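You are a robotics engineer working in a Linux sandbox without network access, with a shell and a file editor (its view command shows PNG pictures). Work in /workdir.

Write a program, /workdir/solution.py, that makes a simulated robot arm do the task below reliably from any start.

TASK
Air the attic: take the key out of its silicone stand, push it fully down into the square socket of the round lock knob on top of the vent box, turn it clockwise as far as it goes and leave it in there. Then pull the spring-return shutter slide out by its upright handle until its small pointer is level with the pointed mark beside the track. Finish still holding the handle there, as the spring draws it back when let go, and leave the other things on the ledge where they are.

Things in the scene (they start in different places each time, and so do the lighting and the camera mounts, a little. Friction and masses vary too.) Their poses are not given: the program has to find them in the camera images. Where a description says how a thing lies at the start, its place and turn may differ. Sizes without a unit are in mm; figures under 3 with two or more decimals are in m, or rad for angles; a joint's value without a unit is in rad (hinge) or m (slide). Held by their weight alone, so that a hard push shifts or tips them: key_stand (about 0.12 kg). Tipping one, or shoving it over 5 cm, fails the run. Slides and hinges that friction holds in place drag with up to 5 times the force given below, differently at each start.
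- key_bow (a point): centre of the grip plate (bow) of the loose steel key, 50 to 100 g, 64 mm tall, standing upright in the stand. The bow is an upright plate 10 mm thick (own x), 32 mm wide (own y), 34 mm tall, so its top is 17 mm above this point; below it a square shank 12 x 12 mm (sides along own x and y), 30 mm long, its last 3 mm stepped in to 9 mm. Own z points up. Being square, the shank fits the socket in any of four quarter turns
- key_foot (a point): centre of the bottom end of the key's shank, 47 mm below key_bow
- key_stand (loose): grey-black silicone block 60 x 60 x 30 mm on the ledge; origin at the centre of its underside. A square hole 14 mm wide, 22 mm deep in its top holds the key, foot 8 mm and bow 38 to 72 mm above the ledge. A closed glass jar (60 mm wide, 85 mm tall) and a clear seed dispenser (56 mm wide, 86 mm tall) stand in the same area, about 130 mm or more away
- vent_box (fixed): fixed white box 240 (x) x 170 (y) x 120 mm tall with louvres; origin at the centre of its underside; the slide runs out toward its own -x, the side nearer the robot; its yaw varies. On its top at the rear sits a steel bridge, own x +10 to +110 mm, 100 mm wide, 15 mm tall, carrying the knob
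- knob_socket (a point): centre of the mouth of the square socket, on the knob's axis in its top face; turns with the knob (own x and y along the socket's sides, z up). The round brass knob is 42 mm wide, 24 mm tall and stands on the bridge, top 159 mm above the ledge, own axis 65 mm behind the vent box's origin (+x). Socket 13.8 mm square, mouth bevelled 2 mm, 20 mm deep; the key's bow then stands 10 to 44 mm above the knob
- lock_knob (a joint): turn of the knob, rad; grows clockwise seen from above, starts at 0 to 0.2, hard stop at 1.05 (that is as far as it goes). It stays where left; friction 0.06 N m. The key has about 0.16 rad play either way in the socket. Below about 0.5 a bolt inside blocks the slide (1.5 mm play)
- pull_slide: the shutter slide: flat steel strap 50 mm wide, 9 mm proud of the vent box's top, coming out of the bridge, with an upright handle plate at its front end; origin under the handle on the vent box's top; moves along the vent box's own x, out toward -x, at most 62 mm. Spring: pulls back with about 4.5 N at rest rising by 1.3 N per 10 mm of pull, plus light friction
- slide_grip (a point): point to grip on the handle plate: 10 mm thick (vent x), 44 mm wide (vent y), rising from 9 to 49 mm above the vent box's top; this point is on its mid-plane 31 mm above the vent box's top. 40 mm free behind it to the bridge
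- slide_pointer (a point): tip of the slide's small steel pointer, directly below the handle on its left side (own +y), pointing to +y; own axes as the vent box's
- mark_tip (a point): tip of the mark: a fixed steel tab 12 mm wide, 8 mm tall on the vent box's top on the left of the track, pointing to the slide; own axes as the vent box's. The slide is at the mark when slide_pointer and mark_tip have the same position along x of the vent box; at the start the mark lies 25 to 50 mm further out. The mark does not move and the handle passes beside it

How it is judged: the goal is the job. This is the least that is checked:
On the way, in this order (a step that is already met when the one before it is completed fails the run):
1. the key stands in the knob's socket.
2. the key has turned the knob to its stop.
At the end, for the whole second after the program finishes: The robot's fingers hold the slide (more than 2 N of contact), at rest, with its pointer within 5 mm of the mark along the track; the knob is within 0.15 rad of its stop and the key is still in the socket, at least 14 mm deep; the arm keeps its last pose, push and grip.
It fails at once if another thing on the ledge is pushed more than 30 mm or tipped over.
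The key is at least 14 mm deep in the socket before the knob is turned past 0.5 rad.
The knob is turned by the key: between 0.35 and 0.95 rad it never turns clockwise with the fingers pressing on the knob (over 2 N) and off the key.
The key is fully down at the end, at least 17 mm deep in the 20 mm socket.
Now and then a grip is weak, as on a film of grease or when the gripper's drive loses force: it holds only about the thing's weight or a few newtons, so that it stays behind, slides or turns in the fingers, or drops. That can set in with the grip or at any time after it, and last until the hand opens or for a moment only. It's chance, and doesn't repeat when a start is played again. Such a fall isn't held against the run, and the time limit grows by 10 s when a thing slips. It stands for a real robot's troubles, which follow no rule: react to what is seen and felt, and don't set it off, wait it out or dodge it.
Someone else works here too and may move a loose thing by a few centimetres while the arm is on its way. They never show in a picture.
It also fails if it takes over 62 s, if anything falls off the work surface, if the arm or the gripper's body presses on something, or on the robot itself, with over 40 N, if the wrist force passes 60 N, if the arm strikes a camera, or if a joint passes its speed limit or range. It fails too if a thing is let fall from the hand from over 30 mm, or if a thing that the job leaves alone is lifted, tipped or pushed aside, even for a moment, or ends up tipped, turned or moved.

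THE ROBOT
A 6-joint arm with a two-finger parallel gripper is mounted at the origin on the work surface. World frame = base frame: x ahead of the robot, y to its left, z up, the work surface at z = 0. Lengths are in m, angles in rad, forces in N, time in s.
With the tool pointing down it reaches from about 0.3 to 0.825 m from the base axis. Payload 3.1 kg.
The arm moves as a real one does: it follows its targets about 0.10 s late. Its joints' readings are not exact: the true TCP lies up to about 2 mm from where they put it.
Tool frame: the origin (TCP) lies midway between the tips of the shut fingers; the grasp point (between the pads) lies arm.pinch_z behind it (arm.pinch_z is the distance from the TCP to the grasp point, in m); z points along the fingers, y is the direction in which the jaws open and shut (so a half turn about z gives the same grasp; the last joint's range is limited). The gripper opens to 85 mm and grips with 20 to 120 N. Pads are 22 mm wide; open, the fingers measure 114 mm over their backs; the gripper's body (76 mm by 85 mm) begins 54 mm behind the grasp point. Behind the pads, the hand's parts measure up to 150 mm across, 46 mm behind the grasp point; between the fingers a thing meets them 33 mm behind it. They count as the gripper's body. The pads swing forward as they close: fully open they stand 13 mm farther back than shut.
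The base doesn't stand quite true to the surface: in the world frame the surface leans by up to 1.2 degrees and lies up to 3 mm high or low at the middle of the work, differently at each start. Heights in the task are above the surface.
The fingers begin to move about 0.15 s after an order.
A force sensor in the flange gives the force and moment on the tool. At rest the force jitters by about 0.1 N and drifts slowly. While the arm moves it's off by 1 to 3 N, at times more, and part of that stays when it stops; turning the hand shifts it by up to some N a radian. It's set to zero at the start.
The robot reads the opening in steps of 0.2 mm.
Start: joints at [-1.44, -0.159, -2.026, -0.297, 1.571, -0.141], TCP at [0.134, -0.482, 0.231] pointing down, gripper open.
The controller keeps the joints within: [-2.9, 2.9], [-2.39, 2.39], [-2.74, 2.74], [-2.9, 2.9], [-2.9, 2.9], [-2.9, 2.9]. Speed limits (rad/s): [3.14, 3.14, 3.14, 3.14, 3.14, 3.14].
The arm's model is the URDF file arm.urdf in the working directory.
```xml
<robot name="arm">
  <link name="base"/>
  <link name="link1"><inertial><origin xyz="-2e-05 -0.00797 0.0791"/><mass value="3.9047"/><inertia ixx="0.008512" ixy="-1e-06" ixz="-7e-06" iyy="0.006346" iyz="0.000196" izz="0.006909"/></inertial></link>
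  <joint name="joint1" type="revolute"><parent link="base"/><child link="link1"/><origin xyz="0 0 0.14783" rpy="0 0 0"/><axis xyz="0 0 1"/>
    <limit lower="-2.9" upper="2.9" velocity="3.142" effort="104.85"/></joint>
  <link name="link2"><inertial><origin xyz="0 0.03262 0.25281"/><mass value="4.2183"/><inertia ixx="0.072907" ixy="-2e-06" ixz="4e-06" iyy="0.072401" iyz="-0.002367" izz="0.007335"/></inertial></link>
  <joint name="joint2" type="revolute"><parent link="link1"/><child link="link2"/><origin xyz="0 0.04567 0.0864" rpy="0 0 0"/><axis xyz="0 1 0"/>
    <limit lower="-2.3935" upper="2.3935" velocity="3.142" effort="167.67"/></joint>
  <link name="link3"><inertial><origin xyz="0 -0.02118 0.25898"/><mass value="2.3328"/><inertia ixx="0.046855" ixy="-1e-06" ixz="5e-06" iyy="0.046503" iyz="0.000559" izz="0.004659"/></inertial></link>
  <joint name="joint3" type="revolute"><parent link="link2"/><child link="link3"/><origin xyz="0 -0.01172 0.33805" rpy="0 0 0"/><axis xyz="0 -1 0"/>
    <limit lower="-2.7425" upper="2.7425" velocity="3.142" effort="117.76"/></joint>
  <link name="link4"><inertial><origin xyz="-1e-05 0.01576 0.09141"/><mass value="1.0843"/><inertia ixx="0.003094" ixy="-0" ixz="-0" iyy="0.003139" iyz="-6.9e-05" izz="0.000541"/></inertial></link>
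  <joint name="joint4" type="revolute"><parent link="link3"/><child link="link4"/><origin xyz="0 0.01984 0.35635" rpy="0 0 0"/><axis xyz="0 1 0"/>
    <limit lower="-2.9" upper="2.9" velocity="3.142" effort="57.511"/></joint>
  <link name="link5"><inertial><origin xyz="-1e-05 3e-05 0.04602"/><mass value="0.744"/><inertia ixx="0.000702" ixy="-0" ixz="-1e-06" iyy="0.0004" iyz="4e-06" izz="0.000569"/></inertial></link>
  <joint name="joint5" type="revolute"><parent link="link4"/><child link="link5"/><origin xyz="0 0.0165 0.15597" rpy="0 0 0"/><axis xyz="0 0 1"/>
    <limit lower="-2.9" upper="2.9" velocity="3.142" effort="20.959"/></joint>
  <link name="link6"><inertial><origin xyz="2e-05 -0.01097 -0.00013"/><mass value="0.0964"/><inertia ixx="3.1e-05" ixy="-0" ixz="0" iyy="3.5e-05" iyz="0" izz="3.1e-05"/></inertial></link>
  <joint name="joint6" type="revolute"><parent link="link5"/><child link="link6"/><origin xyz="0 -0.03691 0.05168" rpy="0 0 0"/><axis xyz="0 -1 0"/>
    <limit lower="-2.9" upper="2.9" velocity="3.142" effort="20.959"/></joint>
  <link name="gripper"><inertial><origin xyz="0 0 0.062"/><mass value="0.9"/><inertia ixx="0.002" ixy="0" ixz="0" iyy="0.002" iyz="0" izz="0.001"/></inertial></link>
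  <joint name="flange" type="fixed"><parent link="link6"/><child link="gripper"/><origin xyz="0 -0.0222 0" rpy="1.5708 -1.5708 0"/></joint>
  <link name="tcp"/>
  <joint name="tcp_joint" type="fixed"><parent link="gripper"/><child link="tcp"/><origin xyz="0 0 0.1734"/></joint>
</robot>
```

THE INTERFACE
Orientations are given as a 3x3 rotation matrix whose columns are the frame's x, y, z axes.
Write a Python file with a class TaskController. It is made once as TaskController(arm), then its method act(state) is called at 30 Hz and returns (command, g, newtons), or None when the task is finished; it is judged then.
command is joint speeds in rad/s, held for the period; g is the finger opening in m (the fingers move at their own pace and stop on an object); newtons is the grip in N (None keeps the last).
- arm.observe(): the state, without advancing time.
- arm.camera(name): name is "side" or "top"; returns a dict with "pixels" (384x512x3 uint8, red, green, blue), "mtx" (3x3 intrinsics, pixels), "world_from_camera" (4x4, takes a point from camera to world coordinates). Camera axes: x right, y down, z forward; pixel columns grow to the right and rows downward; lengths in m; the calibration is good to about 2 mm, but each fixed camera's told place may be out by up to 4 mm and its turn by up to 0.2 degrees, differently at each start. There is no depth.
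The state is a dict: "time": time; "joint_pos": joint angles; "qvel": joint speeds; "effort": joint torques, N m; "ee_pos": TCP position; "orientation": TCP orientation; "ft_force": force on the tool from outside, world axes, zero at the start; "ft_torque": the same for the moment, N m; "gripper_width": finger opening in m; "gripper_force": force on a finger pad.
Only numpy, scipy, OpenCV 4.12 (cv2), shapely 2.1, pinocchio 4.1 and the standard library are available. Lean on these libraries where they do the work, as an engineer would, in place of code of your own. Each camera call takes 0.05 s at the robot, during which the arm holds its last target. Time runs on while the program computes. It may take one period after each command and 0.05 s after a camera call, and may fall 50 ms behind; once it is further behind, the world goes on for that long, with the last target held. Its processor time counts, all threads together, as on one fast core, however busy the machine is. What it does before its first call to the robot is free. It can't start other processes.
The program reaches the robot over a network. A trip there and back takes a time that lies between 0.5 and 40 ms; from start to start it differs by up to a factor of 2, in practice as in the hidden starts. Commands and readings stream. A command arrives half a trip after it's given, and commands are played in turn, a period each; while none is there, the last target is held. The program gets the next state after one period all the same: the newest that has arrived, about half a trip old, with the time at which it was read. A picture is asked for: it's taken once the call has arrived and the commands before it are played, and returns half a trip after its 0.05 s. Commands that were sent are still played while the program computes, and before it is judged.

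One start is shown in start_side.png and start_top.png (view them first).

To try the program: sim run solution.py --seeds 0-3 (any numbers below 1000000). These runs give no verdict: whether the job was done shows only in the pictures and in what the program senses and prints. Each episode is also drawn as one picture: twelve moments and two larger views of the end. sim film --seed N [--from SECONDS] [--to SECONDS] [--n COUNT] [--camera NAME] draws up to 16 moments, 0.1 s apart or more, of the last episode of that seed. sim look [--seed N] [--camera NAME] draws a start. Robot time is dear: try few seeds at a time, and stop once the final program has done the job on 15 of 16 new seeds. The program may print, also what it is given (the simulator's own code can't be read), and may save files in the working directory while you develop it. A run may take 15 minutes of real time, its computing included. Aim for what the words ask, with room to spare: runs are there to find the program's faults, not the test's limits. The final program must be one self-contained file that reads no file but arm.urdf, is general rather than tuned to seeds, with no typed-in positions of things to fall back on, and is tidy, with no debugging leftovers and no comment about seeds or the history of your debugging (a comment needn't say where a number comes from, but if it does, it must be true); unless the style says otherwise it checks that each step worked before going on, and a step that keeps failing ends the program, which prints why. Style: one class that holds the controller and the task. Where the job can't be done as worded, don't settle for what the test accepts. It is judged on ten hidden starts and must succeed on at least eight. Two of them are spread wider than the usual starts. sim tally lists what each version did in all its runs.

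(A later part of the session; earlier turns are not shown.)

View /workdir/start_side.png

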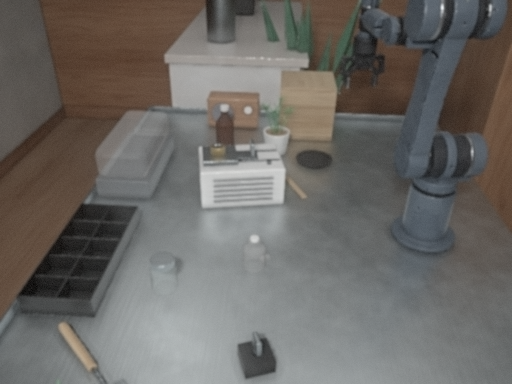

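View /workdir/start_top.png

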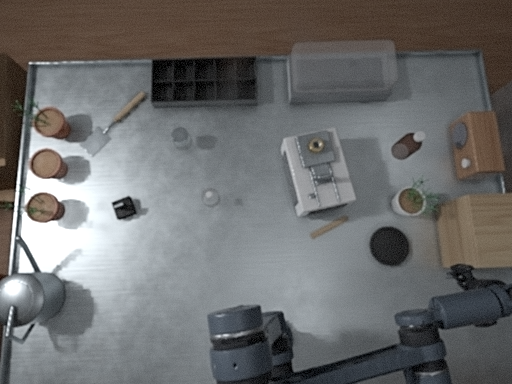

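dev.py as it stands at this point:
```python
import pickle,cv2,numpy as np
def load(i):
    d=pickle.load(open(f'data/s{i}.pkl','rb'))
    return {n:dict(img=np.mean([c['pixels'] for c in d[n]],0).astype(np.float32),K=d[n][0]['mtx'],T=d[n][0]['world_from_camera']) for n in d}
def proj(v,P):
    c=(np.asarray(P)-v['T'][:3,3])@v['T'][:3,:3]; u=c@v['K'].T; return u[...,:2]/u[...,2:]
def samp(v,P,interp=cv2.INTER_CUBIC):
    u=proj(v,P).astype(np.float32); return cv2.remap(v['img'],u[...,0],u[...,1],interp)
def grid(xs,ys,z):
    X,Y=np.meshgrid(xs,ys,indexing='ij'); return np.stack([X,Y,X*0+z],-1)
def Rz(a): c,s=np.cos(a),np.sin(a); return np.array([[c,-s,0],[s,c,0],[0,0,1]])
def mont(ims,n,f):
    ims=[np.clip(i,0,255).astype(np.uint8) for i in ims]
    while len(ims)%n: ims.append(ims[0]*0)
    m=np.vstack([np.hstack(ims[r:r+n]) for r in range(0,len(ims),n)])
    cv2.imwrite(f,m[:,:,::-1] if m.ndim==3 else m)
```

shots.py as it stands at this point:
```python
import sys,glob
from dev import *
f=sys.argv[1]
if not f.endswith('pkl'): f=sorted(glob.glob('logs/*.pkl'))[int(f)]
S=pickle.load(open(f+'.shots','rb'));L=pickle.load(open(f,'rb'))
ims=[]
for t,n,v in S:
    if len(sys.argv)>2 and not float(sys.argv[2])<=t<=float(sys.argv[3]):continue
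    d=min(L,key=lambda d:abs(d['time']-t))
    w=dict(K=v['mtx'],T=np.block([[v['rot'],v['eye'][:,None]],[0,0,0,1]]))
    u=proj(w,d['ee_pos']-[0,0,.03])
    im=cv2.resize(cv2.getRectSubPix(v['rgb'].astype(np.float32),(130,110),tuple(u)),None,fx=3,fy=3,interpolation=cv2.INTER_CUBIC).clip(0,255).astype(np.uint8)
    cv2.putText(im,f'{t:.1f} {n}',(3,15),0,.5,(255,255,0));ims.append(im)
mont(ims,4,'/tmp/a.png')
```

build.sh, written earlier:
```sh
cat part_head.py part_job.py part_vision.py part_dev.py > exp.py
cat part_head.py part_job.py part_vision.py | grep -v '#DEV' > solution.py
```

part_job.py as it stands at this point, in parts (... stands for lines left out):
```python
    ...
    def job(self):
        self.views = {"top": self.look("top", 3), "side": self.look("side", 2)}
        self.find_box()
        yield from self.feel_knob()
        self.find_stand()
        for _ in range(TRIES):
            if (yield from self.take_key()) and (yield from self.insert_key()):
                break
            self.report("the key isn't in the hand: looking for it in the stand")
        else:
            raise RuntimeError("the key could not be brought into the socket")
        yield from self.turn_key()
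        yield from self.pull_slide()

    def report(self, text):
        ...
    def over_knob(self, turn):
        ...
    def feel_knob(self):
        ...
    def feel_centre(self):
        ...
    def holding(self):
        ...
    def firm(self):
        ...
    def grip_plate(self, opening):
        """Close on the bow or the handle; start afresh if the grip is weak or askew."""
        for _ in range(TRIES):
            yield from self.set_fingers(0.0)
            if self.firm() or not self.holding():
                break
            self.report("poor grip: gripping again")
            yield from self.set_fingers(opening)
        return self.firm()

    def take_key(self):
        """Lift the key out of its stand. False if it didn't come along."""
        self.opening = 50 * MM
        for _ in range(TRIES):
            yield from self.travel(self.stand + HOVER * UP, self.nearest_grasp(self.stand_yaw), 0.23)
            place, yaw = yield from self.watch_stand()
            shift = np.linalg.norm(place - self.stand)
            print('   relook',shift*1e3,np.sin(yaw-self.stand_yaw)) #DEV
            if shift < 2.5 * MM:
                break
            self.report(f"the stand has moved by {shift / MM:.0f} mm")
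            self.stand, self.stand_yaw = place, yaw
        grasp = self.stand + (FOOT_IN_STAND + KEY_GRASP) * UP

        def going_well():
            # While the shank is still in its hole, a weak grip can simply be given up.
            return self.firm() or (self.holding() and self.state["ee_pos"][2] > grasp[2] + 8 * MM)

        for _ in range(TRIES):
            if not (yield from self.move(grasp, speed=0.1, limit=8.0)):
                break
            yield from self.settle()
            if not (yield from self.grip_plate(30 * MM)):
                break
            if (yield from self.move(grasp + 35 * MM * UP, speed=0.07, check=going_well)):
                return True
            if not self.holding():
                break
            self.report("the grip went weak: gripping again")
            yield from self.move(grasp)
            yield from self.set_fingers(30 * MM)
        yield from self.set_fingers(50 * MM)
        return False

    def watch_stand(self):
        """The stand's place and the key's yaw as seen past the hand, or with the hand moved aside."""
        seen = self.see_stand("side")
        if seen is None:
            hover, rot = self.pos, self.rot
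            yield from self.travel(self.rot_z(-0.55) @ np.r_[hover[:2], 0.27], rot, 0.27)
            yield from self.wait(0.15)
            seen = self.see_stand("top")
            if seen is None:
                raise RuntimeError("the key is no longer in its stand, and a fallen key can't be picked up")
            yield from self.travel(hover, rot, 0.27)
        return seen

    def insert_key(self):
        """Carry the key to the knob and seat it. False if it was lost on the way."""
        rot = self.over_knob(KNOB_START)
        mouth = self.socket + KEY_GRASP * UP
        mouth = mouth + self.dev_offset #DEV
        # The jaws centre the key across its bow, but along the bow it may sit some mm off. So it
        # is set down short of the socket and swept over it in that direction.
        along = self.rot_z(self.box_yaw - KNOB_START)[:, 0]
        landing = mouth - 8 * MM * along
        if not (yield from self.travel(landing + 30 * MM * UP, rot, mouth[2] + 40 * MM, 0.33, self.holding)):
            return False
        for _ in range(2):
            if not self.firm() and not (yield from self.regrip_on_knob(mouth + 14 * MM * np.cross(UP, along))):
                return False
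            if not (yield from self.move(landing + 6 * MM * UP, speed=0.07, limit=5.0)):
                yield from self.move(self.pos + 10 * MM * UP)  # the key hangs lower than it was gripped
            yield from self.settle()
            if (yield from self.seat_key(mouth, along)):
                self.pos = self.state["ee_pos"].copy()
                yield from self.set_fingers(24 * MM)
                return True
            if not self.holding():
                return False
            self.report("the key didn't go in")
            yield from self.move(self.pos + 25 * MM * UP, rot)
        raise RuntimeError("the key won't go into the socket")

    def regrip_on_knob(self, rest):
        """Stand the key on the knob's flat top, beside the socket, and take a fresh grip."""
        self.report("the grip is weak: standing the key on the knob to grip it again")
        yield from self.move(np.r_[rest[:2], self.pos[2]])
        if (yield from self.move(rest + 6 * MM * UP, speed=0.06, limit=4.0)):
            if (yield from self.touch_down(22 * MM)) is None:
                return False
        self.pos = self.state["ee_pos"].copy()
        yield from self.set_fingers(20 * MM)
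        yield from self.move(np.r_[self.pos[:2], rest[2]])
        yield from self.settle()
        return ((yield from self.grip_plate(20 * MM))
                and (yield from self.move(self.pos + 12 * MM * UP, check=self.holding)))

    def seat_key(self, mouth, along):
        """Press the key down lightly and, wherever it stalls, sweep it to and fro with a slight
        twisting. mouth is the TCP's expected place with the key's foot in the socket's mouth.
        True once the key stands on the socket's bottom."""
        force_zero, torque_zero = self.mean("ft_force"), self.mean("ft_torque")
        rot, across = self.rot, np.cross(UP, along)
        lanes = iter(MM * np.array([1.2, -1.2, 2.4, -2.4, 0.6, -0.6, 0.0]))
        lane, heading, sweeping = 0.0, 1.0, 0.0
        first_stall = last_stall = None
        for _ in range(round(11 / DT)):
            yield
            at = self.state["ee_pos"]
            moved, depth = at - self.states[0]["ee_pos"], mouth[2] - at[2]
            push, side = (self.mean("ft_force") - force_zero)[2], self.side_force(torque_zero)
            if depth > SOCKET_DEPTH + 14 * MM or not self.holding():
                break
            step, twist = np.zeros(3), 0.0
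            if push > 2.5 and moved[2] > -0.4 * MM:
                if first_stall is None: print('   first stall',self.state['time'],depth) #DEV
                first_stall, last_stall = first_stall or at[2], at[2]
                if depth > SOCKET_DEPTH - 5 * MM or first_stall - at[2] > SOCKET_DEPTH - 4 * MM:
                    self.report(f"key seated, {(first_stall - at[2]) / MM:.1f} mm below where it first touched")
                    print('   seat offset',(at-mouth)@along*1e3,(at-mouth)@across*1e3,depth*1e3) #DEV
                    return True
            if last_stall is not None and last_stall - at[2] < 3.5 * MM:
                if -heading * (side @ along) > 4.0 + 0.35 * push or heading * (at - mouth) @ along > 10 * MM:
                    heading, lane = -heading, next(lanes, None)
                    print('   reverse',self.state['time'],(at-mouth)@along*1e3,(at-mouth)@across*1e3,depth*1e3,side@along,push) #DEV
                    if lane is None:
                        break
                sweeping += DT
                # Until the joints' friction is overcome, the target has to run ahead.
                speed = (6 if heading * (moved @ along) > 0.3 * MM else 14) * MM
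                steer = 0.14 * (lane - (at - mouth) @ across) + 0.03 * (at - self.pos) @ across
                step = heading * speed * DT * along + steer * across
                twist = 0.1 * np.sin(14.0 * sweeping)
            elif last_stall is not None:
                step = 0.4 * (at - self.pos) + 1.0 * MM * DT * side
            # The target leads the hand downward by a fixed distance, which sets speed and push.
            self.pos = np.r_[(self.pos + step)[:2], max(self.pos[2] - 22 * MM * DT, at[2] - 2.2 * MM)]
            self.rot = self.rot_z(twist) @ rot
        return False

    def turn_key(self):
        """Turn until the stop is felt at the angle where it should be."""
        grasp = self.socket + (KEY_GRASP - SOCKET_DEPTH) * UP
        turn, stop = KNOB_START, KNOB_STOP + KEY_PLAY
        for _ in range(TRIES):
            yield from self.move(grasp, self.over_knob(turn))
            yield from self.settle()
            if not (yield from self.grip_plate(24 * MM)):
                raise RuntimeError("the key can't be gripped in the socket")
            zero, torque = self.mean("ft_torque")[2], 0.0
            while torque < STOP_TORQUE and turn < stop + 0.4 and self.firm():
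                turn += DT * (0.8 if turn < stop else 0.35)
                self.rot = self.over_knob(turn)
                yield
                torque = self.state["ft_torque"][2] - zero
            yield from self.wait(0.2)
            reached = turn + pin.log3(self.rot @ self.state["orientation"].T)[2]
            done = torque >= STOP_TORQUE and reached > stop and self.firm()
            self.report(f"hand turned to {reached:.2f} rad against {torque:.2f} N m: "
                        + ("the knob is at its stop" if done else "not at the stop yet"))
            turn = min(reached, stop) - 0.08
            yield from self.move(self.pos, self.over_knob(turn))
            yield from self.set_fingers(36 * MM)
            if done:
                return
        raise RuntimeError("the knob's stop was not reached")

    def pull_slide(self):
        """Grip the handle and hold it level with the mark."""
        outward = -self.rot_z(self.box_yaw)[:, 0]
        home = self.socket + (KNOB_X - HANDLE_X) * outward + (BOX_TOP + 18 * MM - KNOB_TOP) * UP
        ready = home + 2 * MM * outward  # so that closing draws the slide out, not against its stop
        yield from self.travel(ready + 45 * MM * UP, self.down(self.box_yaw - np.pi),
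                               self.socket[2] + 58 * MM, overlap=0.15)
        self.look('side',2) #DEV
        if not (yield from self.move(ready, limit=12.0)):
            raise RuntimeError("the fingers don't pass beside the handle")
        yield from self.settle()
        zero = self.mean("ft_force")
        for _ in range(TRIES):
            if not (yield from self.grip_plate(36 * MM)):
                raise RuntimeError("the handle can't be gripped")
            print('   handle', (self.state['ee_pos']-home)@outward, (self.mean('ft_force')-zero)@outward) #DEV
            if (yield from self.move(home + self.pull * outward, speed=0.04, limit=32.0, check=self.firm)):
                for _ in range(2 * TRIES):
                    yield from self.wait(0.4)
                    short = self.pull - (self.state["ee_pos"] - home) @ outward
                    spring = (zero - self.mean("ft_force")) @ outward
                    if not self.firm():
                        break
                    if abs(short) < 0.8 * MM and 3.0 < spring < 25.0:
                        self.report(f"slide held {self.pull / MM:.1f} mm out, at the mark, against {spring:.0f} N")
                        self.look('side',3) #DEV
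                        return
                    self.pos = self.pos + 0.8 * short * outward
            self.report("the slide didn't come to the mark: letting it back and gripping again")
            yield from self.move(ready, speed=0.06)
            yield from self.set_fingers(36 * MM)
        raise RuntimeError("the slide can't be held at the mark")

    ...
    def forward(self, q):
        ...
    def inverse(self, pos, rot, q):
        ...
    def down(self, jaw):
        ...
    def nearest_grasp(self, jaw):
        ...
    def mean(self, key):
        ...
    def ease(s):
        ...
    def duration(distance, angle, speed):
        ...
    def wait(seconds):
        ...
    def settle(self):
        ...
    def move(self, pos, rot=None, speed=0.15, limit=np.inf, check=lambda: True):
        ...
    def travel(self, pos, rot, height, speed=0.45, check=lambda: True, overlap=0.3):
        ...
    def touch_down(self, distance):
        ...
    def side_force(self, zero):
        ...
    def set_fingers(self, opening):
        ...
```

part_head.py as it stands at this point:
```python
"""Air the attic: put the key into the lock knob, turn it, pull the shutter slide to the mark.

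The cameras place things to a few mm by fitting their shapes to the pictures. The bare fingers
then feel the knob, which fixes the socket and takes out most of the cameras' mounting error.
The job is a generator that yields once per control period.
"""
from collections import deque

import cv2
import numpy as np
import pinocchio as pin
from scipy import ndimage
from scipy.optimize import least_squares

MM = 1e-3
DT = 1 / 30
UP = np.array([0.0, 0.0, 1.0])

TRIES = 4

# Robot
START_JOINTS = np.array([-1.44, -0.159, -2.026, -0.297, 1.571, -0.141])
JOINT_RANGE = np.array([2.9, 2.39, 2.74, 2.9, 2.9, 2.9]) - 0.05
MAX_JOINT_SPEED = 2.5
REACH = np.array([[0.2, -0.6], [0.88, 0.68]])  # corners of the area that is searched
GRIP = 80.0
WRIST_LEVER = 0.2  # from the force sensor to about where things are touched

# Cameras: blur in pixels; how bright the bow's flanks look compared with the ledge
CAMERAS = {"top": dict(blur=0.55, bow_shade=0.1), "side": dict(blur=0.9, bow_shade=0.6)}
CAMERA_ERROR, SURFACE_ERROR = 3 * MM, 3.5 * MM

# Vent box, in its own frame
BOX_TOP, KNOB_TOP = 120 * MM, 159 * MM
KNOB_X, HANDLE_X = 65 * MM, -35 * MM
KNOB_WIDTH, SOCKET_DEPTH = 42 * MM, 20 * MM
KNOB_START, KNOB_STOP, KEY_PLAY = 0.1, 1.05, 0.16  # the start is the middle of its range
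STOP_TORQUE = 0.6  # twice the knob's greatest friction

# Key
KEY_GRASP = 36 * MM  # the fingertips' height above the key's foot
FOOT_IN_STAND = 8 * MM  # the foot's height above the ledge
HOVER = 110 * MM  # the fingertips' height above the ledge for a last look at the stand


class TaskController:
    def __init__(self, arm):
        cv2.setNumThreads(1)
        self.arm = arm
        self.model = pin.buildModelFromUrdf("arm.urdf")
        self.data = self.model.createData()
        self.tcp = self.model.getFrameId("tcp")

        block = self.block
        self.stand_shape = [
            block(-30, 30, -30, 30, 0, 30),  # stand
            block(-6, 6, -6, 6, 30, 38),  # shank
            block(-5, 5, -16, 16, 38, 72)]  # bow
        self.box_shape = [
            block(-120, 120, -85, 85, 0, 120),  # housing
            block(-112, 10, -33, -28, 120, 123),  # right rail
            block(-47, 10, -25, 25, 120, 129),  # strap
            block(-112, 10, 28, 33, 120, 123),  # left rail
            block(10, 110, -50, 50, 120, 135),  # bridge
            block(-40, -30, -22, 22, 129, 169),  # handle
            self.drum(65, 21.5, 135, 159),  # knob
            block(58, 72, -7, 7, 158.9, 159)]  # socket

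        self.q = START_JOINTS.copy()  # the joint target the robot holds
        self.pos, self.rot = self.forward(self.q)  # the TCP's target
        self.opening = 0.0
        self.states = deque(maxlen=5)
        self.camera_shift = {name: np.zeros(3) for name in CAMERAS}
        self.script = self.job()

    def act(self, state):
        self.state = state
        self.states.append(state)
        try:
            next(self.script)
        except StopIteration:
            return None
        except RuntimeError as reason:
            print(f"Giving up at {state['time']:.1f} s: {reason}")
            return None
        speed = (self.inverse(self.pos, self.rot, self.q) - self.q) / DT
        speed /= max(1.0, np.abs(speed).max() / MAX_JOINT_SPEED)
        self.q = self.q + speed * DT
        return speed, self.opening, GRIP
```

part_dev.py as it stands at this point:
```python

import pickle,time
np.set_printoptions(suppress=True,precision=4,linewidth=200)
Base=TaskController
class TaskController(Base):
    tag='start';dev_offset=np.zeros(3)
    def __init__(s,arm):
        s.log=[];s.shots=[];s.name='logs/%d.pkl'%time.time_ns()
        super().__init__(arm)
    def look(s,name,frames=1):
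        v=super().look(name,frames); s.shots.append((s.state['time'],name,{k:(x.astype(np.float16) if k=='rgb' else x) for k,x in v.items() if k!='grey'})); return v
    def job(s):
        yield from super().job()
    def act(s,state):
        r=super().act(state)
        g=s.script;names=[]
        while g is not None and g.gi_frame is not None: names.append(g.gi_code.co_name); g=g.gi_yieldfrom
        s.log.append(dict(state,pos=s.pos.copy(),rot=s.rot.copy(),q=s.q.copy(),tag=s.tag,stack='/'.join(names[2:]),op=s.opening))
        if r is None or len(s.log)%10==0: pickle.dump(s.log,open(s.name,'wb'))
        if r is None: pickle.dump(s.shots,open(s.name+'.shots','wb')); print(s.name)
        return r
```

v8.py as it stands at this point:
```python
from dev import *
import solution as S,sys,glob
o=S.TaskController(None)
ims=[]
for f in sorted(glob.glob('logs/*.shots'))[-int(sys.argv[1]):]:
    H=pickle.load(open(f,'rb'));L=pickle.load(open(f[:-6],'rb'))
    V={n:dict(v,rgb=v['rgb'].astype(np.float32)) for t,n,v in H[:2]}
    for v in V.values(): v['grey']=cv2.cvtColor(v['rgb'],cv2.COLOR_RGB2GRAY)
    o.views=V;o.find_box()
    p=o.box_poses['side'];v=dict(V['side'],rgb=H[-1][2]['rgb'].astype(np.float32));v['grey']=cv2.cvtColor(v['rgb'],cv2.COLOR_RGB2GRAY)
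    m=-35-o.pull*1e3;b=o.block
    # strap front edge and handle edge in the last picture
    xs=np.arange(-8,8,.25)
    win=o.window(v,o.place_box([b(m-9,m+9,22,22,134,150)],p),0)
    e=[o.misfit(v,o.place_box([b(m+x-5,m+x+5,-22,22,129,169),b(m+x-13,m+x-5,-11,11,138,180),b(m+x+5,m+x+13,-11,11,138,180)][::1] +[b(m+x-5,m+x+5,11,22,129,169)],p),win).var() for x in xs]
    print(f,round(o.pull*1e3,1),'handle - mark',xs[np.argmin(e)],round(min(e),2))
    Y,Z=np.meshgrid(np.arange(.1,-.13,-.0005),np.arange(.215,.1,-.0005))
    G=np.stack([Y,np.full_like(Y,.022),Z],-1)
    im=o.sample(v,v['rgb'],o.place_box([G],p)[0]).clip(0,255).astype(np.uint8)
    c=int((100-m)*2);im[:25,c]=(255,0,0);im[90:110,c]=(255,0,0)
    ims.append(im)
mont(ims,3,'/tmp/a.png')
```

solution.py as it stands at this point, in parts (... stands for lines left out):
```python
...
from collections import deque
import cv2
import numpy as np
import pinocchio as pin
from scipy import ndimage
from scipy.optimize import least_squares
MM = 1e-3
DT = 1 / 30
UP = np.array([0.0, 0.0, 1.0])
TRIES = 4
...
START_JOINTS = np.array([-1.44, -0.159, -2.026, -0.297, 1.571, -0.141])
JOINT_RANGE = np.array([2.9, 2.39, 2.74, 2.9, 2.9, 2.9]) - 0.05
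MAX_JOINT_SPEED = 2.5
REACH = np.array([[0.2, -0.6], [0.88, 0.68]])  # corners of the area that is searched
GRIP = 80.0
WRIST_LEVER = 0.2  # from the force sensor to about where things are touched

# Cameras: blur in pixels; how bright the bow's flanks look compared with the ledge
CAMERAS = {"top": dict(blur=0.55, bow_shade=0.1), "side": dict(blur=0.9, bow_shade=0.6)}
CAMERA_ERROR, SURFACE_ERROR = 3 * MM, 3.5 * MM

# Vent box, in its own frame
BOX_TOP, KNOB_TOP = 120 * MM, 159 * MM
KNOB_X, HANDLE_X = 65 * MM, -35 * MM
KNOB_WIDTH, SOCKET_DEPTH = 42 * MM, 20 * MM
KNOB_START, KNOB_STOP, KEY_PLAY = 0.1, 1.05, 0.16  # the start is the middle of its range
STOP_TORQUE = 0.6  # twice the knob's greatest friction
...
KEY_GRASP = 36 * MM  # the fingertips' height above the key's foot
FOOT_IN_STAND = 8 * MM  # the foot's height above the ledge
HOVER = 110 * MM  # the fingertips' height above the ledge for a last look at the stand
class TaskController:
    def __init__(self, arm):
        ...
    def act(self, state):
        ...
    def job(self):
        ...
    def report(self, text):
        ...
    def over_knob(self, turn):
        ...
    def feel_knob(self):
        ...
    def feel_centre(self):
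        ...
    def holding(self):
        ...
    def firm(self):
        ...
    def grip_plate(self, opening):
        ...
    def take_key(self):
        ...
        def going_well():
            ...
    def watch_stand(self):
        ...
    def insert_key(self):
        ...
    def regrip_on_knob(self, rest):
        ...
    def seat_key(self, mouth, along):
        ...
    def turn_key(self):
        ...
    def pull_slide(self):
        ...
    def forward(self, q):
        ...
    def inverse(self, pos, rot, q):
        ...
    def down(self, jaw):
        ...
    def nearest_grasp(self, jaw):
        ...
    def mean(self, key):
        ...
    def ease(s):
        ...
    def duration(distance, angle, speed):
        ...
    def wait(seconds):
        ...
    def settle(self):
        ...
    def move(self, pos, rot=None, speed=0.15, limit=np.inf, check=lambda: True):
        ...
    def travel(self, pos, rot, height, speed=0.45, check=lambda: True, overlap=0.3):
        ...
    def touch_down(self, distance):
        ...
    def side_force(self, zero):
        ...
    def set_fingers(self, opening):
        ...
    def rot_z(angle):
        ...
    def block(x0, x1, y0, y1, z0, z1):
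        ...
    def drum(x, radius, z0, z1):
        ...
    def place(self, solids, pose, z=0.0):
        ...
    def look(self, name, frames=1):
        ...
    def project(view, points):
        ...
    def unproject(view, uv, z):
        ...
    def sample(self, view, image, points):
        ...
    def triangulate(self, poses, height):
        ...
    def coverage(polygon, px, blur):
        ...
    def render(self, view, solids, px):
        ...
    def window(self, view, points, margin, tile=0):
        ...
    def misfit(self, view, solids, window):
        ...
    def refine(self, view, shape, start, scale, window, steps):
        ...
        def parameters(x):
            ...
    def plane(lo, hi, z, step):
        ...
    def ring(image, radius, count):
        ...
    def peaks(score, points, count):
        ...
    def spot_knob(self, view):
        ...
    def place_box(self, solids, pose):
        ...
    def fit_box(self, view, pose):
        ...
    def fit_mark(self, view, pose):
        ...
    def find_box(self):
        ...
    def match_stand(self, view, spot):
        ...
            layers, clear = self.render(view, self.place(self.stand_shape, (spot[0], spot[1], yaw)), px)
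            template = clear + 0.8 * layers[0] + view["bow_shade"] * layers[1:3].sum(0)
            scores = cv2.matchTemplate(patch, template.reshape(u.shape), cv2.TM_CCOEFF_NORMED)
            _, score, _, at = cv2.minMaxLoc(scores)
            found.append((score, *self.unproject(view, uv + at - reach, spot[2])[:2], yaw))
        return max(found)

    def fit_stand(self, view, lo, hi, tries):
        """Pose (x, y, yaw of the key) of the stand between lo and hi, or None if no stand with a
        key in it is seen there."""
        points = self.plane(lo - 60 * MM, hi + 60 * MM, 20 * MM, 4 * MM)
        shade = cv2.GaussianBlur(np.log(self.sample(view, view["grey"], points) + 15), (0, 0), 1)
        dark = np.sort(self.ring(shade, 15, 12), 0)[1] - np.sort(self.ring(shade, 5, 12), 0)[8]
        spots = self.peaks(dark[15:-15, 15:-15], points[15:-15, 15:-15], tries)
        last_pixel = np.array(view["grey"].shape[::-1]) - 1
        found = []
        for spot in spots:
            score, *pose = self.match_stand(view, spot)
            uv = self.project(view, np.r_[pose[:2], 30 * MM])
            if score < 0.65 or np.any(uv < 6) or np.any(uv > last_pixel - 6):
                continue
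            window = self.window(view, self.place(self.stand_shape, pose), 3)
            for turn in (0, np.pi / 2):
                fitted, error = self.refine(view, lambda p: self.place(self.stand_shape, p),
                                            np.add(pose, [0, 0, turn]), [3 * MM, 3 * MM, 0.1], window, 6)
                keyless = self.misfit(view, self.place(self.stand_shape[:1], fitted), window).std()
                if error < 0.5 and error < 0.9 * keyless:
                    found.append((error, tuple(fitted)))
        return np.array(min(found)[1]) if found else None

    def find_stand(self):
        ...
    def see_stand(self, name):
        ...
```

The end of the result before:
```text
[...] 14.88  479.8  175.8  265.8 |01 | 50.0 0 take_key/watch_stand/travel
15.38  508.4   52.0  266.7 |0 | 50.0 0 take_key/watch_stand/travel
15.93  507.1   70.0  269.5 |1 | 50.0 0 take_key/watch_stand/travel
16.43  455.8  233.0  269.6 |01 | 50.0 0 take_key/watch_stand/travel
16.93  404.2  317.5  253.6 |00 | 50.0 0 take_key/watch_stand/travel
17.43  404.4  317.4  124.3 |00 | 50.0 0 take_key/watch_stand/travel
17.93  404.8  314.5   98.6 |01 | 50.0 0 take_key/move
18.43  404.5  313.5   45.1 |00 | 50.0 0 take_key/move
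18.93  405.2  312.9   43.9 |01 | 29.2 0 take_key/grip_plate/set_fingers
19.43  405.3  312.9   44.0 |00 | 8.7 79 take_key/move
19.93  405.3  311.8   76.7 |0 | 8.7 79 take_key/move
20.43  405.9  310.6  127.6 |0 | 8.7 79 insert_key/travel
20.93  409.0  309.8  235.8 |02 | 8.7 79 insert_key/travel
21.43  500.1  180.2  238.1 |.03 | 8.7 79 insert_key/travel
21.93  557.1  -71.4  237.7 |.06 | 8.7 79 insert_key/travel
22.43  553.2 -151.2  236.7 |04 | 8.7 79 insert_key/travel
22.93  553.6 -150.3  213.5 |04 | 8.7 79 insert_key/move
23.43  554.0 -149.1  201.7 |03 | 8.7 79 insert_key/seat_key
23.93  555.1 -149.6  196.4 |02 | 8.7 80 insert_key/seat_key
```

```bash
cd /workdir; python - <<'E'
s=open('part_job.py').read()
def rep(a,b):
    global s
    assert s.count(a)==1,a
    s=s.replace(a,b)
rep('''        self.opening = 50 * MM
        for _ in range(TRIES):
            yield from self.travel(self.stand''','''        for _ in range(TRIES):
            yield from self.travel(self.stand''')
rep('''KEY_GRASP) * UP

        def going''','''KEY_GRASP) * UP
        self.opening = 50 * MM

        def going''')
rep('''        for _ in range(2):
            if not self.firm() and not (yield from self.regrip_on_knob(mouth + 14 * MM * np.cross(UP, along))):''','''        beside = mouth + 14 * MM * np.cross(UP, along)
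        for _ in range(2):
            if not self.firm() and not (yield from self.regrip_on_knob(beside)):''')
rep('''f"key seated, {(first_stall - at[2]) / MM:.1f} mm below where it first touched"''','''f"key seated {(first_stall - at[2]) / MM:.1f} mm below its first touch"''')
rep('''                    if not self.firm():
                        break
                    if abs(short) < 0.8 * MM and 3.0 < spring < 25.0:
                        self.report(f"slide held {self.pull / MM:.1f} mm out, at the mark, against {spring:.0f} N")''','''                    creep = np.linalg.norm(self.state["ee_pos"] - self.states[0]["ee_pos"])
                    if not self.firm():
                        break
                    if abs(short) < 0.8 * MM and creep < 0.2 * MM and 3.0 < spring < 25.0:
                        self.report(f"slide held at the mark, {self.pull / MM:.1f} mm out, at {spring:.0f} N")''')
rep('''        self.pos = self.state["ee_pos"].copy()
        yield from self.set_fingers(20 * MM)''','''        self.pos = self.state["ee_pos"].copy()
        yield from self.set_fingers(20 * MM)''')
rep('''        lanes = iter(''','''        # Each pass after the first runs a little to one side.
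        lanes = iter(''')
rep('''                if -heading * (side @ along) > 4.0 + 0.35 * push or heading * (at - mouth) @ along > 10 * MM:''','''                at_wall = -heading * (side @ along) > 4.0 + 0.35 * push
                if at_wall or heading * (at - mouth) @ along > 10 * MM:''')
rep('''            elif last_stall is not None:
''','''            elif last_stall is not None:  # it is going in: give way sideways
''')
rep('''            turn = min(reached, stop) - 0.08
''','''            turn = min(reached, stop) - 0.08  # back into the play, so that the key is let go unloaded
''')
rep('''"the key is no longer in its stand, and a fallen key can't be picked up"''','''"the key has left its stand, and I have no way to pick up a fallen key"''')
open('part_job.py','w').write(s)
s=open('part_head.py').read()
rep("takes out most of","takes out part of")
rep("UP = np.array([0.0, 0.0, 1.0])\n\nTRIES","UP = np.array([0.0, 0.0, 1.0])\nTRIES")
open('part_head.py','w').write(s)
E
sh build.sh; cat > v11.py <<'E'
from dev import *
import importlib,glob
src=open('exp.py').read().split('import pickle,time')[0]; ns={};exec(src,ns);o=ns['TaskController'](None)
H=pickle.load(open('logs/1799216592487273766.pkl.shots','rb'))
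for t,n,v in H[1:3]:
    v=dict(v,rgb=v['rgb'].astype(np.float32));v['grey']=cv2.cvtColor(v['rgb'],cv2.COLOR_RGB2GRAY);c=np.array([.405,.313])
    print(o.fit_stand(v,c-.08,c+.08,2),o.match_stand(v,np.r_[c,.02]))
E
python v11.py; python shots.py logs/1799216592487273766.pkl 5 30
```

View /tmp/a.png

```text
  stand [ 0.8 0.55 0.87 [0.406945   0.30999039 0.35610374]
  stand [ 0.8 0.6 0.94 [0.40688521 0.30807958 2.02087467]
None (0.8021942973136902, np.float64(0.4093136693005863), np.float64(0.31044937206161494), np.float64(0.2617993877991494))
  stand [ 0.88 0.42 0.79 [0.4054362  0.31263032 0.2423238 ]
  stand [ 0.88 0.52 0.98 [0.40497631 0.31269968 1.80120652]
[0.4054362  0.31263032 0.2423238 ] (0.8773309588432312, np.float64(0.40500000000000014), np.float64(0.3129999999999997), np.float64(0.2617993877991494))
```

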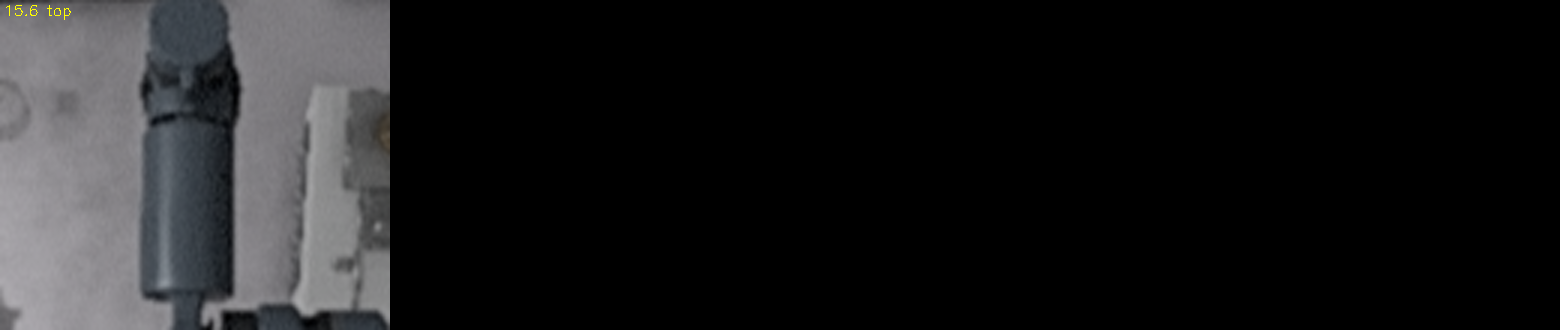

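```bash
cd /workdir; cat > v12.py <<'E'
from dev import *
import glob,io,contextlib,re
src=open('exp.py').read().split('import pickle,time')[0]; ns={};exec(src,ns);o=ns['TaskController'](None)
def mk(v,n,rgb): return dict(ns['CAMERAS'][n],rgb=rgb,grey=cv2.cvtColor(rgb,cv2.COLOR_RGB2GRAY),mtx=v['mtx'],rot=v['rot'],eye=v['eye'])
sets=[];seen=set()
for i in range(20):
    L=load(i); sets.append({n:mk(dict(mtx=v['K'],rot=v['T'][:3,:3],eye=v['T'][:3,3]),n,v['img']) for n,v in L.items()})
for f in sorted(glob.glob('logs/*.shots')):
    H=pickle.load(open(f,'rb')); sets.append({n:mk(v,n,v['rgb'].astype(np.float32)) for t,n,v in H[:2]})
ims=[]
for V in sets:
    k=round(float(V['top']['rot'][0,0]),5)
    if k in seen: continue
    seen.add(k);b=io.StringIO()
    with contextlib.redirect_stdout(b): p=o.fit_stand(V['top'],*ns['REACH'],4)
    r=[[float(x) for x in l.split('[')[1].split()] for l in b.getvalue().splitlines()]
    r=sorted(r,key=lambda x:x[1]);print(r[0],r[1],r[2:3])
    if r[0][1]>.36 or r[0][2]>.8:
        ims+=[cv2.resize(cv2.getRectSubPix(V[n]['rgb'],(60,60),tuple(o.project(V[n],np.r_[p[:2],.03]))),None,fx=4,fy=4,interpolation=cv2.INTER_CUBIC) for n in V]
mont(ims,6,'/tmp/a.png')
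E
OPENBLAS_NUM_THREADS=1 python v12.py
```

View /tmp/a.png

```text
[0.87, 0.28, 0.54] [0.87, 0.48, 0.92] [[0.71, 0.53, 0.99]]
[0.91, 0.28, 0.68] [0.91, 0.39, 0.94] [[0.77, 0.53, 0.8]]
[0.84, 0.3, 0.72] [0.84, 0.39, 0.92] [[0.73, 0.53, 0.95]]
[0.87, 0.33, 0.63] [0.87, 0.47, 0.9] [[0.74, 0.56, 1.01]]
[0.87, 0.38, 0.79] [0.87, 0.46, 0.95] [[0.76, 0.51, 0.8]]
[0.9, 0.29, 0.62] [0.9, 0.43, 0.9] [[0.66, 0.63, 0.96]]
[0.87, 0.27, 0.42] [0.68, 0.55, 0.89] [[0.87, 0.56, 0.86]]
[0.88, 0.29, 0.67] [0.88, 0.4, 0.94] [[0.78, 0.48, 0.91]]
[0.86, 0.3, 0.57] [0.86, 0.48, 0.92] [[0.73, 0.62, 0.96]]
[0.87, 0.35, 0.63] [0.87, 0.52, 0.94] [[0.81, 0.53, 0.91]]
[0.92, 0.27, 0.53] [0.92, 0.46, 0.91] [[0.71, 0.63, 1.0]]
[0.85, 0.36, 0.72] [0.85, 0.47, 0.95] [[0.72, 0.47, 0.74]]
[0.88, 0.29, 0.5] [0.81, 0.48, 0.91] [[0.81, 0.51, 1.02]]
[0.84, 0.32, 0.64] [0.84, 0.47, 0.95] [[0.78, 0.54, 0.91]]
[0.88, 0.28, 0.64] [0.88, 0.41, 0.94] [[0.81, 0.51, 0.91]]
[0.8, 0.26, 0.63] [0.8, 0.38, 0.94] [[0.74, 0.53, 0.8]]
[0.89, 0.33, 0.78] [0.89, 0.41, 0.97] [[0.65, 0.61, 0.99]]
[0.85, 0.32, 0.66] [0.85, 0.45, 0.91] [[0.78, 0.56, 0.89]]
[0.87, 0.32, 0.76] [0.87, 0.41, 0.96] [[0.81, 0.5, 0.84]]
[0.87, 0.35, 0.65] [0.79, 0.51, 0.86] [[0.87, 0.52, 0.95]]
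[0.88, 0.33, 0.66] [0.88, 0.48, 0.96] [[0.73, 0.5, 0.71]]
[0.82, 0.32, 0.44] [0.73, 0.51, 0.7] [[0.73, 0.62, 0.95]]
[0.92, 0.3, 0.63] [0.92, 0.44, 0.93] [[0.73, 0.63, 1.0]]
[0.91, 0.31, 0.62] [0.91, 0.46, 0.91] [[0.71, 0.52, 0.76]]
[0.89, 0.29, 0.63] [0.89, 0.43, 0.92] [[0.79, 0.48, 0.82]]
[0.84, 0.32, 0.61] [0.84, 0.49, 0.95] [[0.76, 0.62, 1.0]]
[0.84, 0.34, 0.74] [0.84, 0.43, 0.93] [[0.78, 0.58, 0.98]]
[0.81, 0.32, 0.44] [0.69, 0.53, 0.68] [[0.66, 0.58, 0.84]]
[0.88, 0.38, 0.62] [0.88, 0.55, 0.92] [[0.73, 0.58, 1.03]]
[0.87, 0.32, 0.58] [0.87, 0.5, 0.92] [[0.72, 0.64, 1.01]]
[0.86, 0.45, 0.81] [0.86, 0.54, 0.98] [[0.77, 0.6, 1.0]]
[0.83, 0.27, 0.52] [0.83, 0.48, 0.9] [[0.78, 0.5, 0.92]]
```

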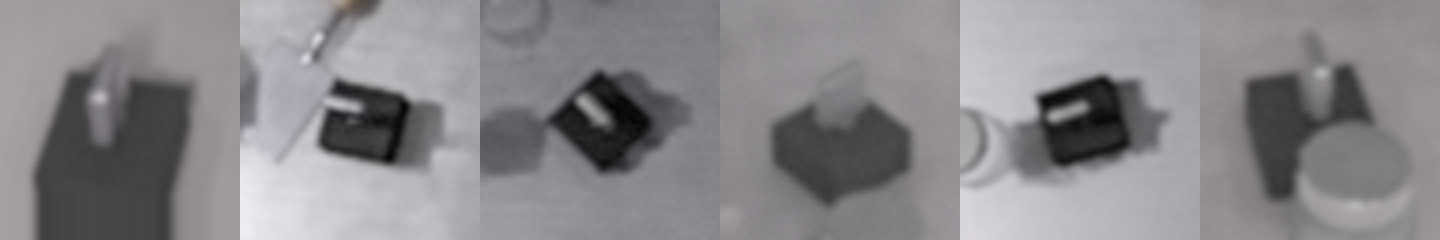

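```bash
cd /workdir; sed -e 's/p=o.fit_stand(V\[.top.\]/p=o.fit_stand(dict(V["top"],grey=50*np.log(V["top"]["grey"]+8))/' -e 's/print(r\[0\],r\[1\],r\[2:3\])/f=[x for x in r if x[0]!=r[0][0]];print(r[0],round(r[0][0]-r[0][1],2),[x for x in r[1:] if x[0]==r[0][0]][0],max([round(x[0]-x[1],2) for x in f]+[0]),np.round(p*[1e3,1e3,1]-o.fit_stand(V["top"],*ns["REACH"],4)*[1e3,1e3,1],2))/' v12.py | grep -v -e 'ims+=' -e 'if r\[0\]' -e '^mont' > v13.py; sed -i 's/^        b=io/        b=io/' v13.py; OPENBLAS_NUM_THREADS=1 python v13.py | grep -v 'stand \['
```

```text
[0.88, 0.35, 0.65] 0.53 [0.88, 0.5, 0.92] 0.26 [-0.21 -0.28 -0.  ]
[0.93, 0.31, 0.67] 0.62 [0.93, 0.44, 0.94] 0.29 [-0.09 -0.83  0.01]
[0.89, 0.41, 0.77] 0.48 [0.89, 0.49, 0.9] 0.31 [-1.36 -1.1   0.01]
[0.88, 0.42, 0.74] 0.46 [0.88, 0.52, 0.91] 0.31 [ 0.18 -0.5   0.  ]
[0.88, 0.38, 0.79] 0.5 [0.88, 0.46, 0.94] 0.26 [-0.47  0.45  0.  ]
[0.91, 0.32, 0.62] 0.59 [0.91, 0.46, 0.89] 0.2 [-0.28 -0.82  0.  ]
[0.88, 0.38, 0.61] 0.5 [0.88, 0.56, 0.89] 0.27 [ 0.04 -0.56 -0.  ]
[0.91, 0.32, 0.67] 0.59 [0.91, 0.44, 0.91] 0.24 [-0.19 -0.79  0.  ]
[0.89, 0.29, 0.54] 0.6 [0.89, 0.48, 0.91] 0.15 [ 0.13 -0.44 -0.  ]
[0.88, 0.4, 0.72] 0.48 [0.88, 0.53, 0.93] 0.28 [-0.11 -0.26  0.  ]
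[0.92, 0.3, 0.57] 0.62 [0.92, 0.47, 0.91] 0.14 [-0.02 -0.07  0.  ]
[0.88, 0.4, 0.75] 0.48 [0.88, 0.51, 0.94] 0.29 [ 0.3  -0.79  0.01]
[0.89, 0.39, 0.66] 0.5 [0.89, 0.54, 0.91] 0.36 [-0.84 -0.71 -0.  ]
[0.88, 0.32, 0.64] 0.56 [0.88, 0.47, 0.94] 0.25 [-0.14 -0.51  0.01]
[0.91, 0.31, 0.66] 0.6 [0.91, 0.44, 0.93] 0.31 [-0.68 -0.29  0.  ]
[0.83, 0.28, 0.65] 0.55 [0.83, 0.41, 0.94] 0.28 [-0.09 -0.18  0.  ]
[0.92, 0.31, 0.71] 0.61 [0.92, 0.42, 0.95] 0.23 [-0.27 -0.59 -0.  ]
[0.88, 0.39, 0.73] 0.49 [0.88, 0.5, 0.92] 0.29 [ 0.31 -0.08  0.01]
[0.9, 0.31, 0.7] 0.59 [0.9, 0.42, 0.95] 0.31 [-0.2  -0.61  0.  ]
[0.89, 0.42, 0.73] 0.47 [0.89, 0.55, 0.95] 0.29 [ 0.02 -0.64  0.  ]
[0.9, 0.4, 0.72] 0.5 [0.9, 0.53, 0.96] 0.26 [ 0.5 -0.5  0. ]
[0.86, 0.39, 0.57] 0.47 [0.86, 0.63, 0.91] 0.27 [ 0.21 -0.82 -0.01]
[0.92, 0.33, 0.63] 0.59 [0.92, 0.48, 0.91] 0.24 [-0.46 -0.6   0.  ]
[0.93, 0.31, 0.6] 0.62 [0.93, 0.47, 0.9] 0.23 [-0.1  -0.25  0.01]
[0.91, 0.33, 0.64] 0.58 [0.91, 0.47, 0.9] 0.31 [-0.16 -0.57  0.  ]
[0.88, 0.33, 0.63] 0.55 [0.88, 0.5, 0.95] 0.2 [-0.18 -0.33  0.01]
[0.88, 0.36, 0.72] 0.52 [0.88, 0.45, 0.91] 0.27 [-0.4  -0.81  0.  ]
[0.83, 0.49, 0.69] 0.34 [0.83, 0.65, 0.92] 0.2 [ 1.01 -0.39 -0.  ]
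[0.89, 0.41, 0.67] 0.48 [0.89, 0.57, 0.93] 0.25 [-0.49 -0.74 -0.01]
[0.89, 0.4, 0.67] 0.49 [0.89, 0.55, 0.92] 0.23 [-0.15 -0.2  -0.  ]
[0.91, 0.41, 0.75] 0.5 [0.91, 0.53, 0.97] 0.24 [-0.67 -0.39  0.  ]
[0.88, 0.3, 0.56] 0.58 [0.88, 0.48, 0.9] 0.31 [-0.37 -0.44 -0.  ]
```

```bash
cd /workdir; python - <<'E'
s=open('part_vision.py').read()
a=s.index("    def fit_stand(")
s=s[:a]+'''    def fit_stands(self, view, lo, hi, count):
        """What looks like the stand with its key between lo and hi, as (quality, pose), best
        first. The pose is (x, y, yaw of the key); a clear sight of it has a quality over 0.5."""
        points = self.plane(lo - 60 * MM, hi + 60 * MM, 20 * MM, 4 * MM)
        shade = cv2.GaussianBlur(np.log(self.sample(view, view["grey"], points) + 15), (0, 0), 1)
        dark = np.sort(self.ring(shade, 15, 12), 0)[1] - np.sort(self.ring(shade, 5, 12), 0)[8]
        last_pixel = np.array(view["grey"].shape[::-1]) - 1
        found = []
        for spot in self.peaks(dark[15:-15, 15:-15], points[15:-15, 15:-15], count):
            score, *pose = self.match_stand(view, spot)
            uv = self.project(view, np.r_[pose[:2], 30 * MM])
            if score < 0.65 or np.any(uv < 6) or np.any(uv > last_pixel - 6):
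                continue
            window = self.window(view, self.place(self.stand_shape, pose), 3)
            fits = [self.refine(view, lambda p: self.place(self.stand_shape, p), np.add(pose, [0, 0, turn]),
                                [3 * MM, 3 * MM, 0.1], window, 6) for turn in (0, np.pi / 2)]
            pose, error = min(fits, key=lambda fit: fit[1])
            keyless = self.misfit(view, self.place(self.stand_shape[:1], pose), window).std()
            if error < 0.92 * keyless and score - error > view["least_quality"]:
                found.append((score - error, pose))
        return sorted(found, key=lambda item: -item[0])

    def find_stand(self):
        """Sets the stand's place from both first pictures, and what each camera alone is off by."""
        best, poses = 0.0, None
        for quality, pose in self.fit_stands(self.views["top"], *REACH, 5):
            seen = {"top": pose}
            near = pose[:2] - 40 * MM, pose[:2] + 40 * MM
            for support, other in self.fit_stands(self.views["side"], *near, 1):
                if np.linalg.norm(other[:2] - pose[:2]) < 25 * MM:
                    quality, seen["side"] = quality + support, other
            print('   stand [',round(quality,2),len(seen),pose) #DEV
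            if quality > best:
                best, poses = quality, seen
        if poses is None:
            raise RuntimeError("the key and its stand are not to be seen")
        self.stand, self.stand_yaw = self.triangulate(poses, 25 * MM), poses["top"][2]
        self.stand_bias = {name: self.stand[:2] - pose[:2] for name, pose in poses.items()}

    def see_stand(self, name):
        """The stand's place and the key's yaw from a new picture, or None if they aren't in it."""
        if name not in self.stand_bias:
            return None
        found = self.fit_stands(self.look(name), self.stand[:2] - 80 * MM, self.stand[:2] + 80 * MM, 2)
        if not found:
            return None
        _, pose = found[0]
        return np.r_[pose[:2] + self.stand_bias[name], self.stand[2]], pose[2]
'''
open('part_vision.py','w').write(s)
s=open('part_head.py').read()
s=s.replace('''# Cameras: blur in pixels; how bright the bow's flanks look compared with the ledge
CAMERAS = {"top": dict(blur=0.55, bow_shade=0.1), "side": dict(blur=0.9, bow_shade=0.6)}''','''# Cameras: blur in pixels, how bright the bow's flanks look compared with the ledge, and the
# poorest fit of the stand that counts (a jar can hide part of it from the side)
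CAMERAS = {"top": dict(blur=0.55, bow_shade=0.1, least_quality=0.22),
           "side": dict(blur=0.9, bow_shade=0.6, least_quality=0.38)}''')
open('part_head.py','w').write(s)
s=open('v12.py').read()
s=s[:s.index("    with contextlib")]+'''    o.views=V
    with contextlib.redirect_stdout(b): o.find_stand(); o.find_box()
    print([l.split('[')[1].strip() for l in b.getvalue().splitlines() if 'stand' in l],o.stand.round(3),b.getvalue().splitlines()[-1])
for f in open('drops/list').read().split():
    H=pickle.load(open(f,'rb')); o.views={n:mk(v,n,v['rgb'].astype(np.float32)) for t,n,v in H[:2]}
    with contextlib.redirect_stdout(b): o.find_stand()
    print('empty stand',[o.fit_stands(mk(v,n,v['rgb'].astype(np.float32)),o.stand[:2]-.08,o.stand[:2]+.08,2) for t,n,v in H[-2:]])
'''
open('v12.py','w').write(s)
E
sh build.sh; OPENBLAS_NUM_THREADS=1 python v12.py; awk 'length>110{print FNR": "length}' solution.py
```

```text
['1.2 2'] [0.507 0.334 0.   ]    marks [-0.079 -0.08 ] [0.88711569 2.70162372] 2
['1.39 2', '0.24 1'] [0.338 0.288 0.002]    marks [-0.061 -0.061] [1.1054812  3.65842133] 2
['1.16 2'] [0.536 0.318 0.   ]    marks [-0.083 -0.084] [1.06772027 1.03110014] 2
['1.31 2'] [ 0.383  0.274 -0.002]    marks [-0.068 -0.066] [1.24137577 3.43618834] 2
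['1.1 2', '0.25 1'] [ 0.545  0.46  -0.002]    marks [-0.067 -0.066] [1.14070777 2.64093383] 2
['1.33 2'] [ 0.415  0.176 -0.002]    marks [-0.082 -0.083] [0.9356014  0.35962557] 2
['1.32 2'] [0.519 0.239 0.001]    marks [-0.079 -0.08 ] [0.37155373 1.22521269] 2
['1.29 2', '0.29 1'] [0.374 0.308 0.   ]    marks [-0.082 -0.082] [0.94967151 3.18342898] 2
['1.25 2'] [0.436 0.221 0.   ]    marks [-0.055 -0.057] [0.4788628  1.10677607] 2
['1.26 2', '0.28 1'] [ 0.606  0.201 -0.004]    marks [-0.068 -0.067] [0.98234047 1.88641798] 2
['1.12 2'] [ 0.636  0.158 -0.004]    marks [-0.07  -0.069] [0.94821372 4.07776269] 2
['1.11 2', '0.25 1'] [ 0.523  0.349 -0.002]    marks [-0.08  -0.079] [0.98706997 2.36285606] 2
['1.33 2', '0.33 1'] [0.51  0.16  0.001]    marks [-0.07  -0.072] [0.79358683 0.80202343] 2
['1.23 2', '0.24 1'] [0.553 0.182 0.   ]    marks [-0.082 -0.086] [0.42139047 0.18248034] 2
['1.35 2', '0.31 1'] [0.551 0.283 0.   ]    marks [-0.07 -0.07] [1.17474596 1.38594467] 2
['1.22 2'] [0.519 0.334 0.   ]    marks [-0.07  -0.069] [0.58232994 1.21528926] 2
['1.27 2'] [0.468 0.194 0.003]    marks [-0.076 -0.079] [1.92097679 4.73295083] 2
['1.22 2', '0.22 1'] [ 0.561  0.364 -0.   ]    marks [-0.064 -0.066] [0.77754888 0.64040171] 2
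['1.33 2', '0.31 1'] [0.346 0.261 0.001]    marks [-0.075 -0.075] [1.34485256 3.87045979] 2
['1.24 2', '0.28 1'] [ 0.508  0.143 -0.001]    marks [-0.06  -0.063] [0.57575059 1.15971429] 2
['1.31 2', '0.23 1'] [ 0.537  0.254 -0.001]    marks [-0.064 -0.064] [1.13804233 1.26210093] 2
['1.25 2'] [ 0.419  0.129 -0.001]    marks [-0.07  -0.071] [1.01534244 1.4911681 ] 2
['1.39 2'] [ 0.555  0.141 -0.001]    marks [-0.065 -0.067] [1.05599774 3.24721167] 2
['1.2 2'] [ 0.645  0.144 -0.001]    marks [-0.078 -0.08 ] [0.71912051 1.55823122] 2
['1.26 2', '0.31 1'] [0.491 0.316 0.004]    marks [-0.064 -0.066] [0.51524147 2.07006672] 2
['1.22 2'] [ 0.415  0.12  -0.   ]    marks [-0.084 -0.084] [1.15266041 1.26815231] 2
['1.16 2'] [ 0.366  0.413 -0.003]    marks [-0.063 -0.064] [1.01058521 1.35530469] 2
['1.1 2'] [ 0.464  0.283 -0.   ]    marks [-0.059 -0.06 ] [1.12465305 2.26564134] 2
['1.23 2'] [ 0.484  0.19  -0.002]    marks [-0.067 -0.067] [1.34990898 3.5878322 ] 2
['1.34 2'] [0.417 0.128 0.001]    marks [-0.068 -0.068] [0.79997033 0.64304986] 2
['0.42 1'] [0.403 0.318 0.   ]    marks [-0.066 -0.067] [1.78193264 1.37545888] 2
['1.17 2', '0.28 1'] [ 0.353  0.337 -0.002]    marks [-0.061 -0.063] [0.32974327 0.80527478] 2
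empty stand [[], []]
empty stand [[], []]
empty stand [[], []]
empty stand [[], []]
empty stand [[], []]
empty stand [[], []]
empty stand [[], []]
empty stand [[], []]
```

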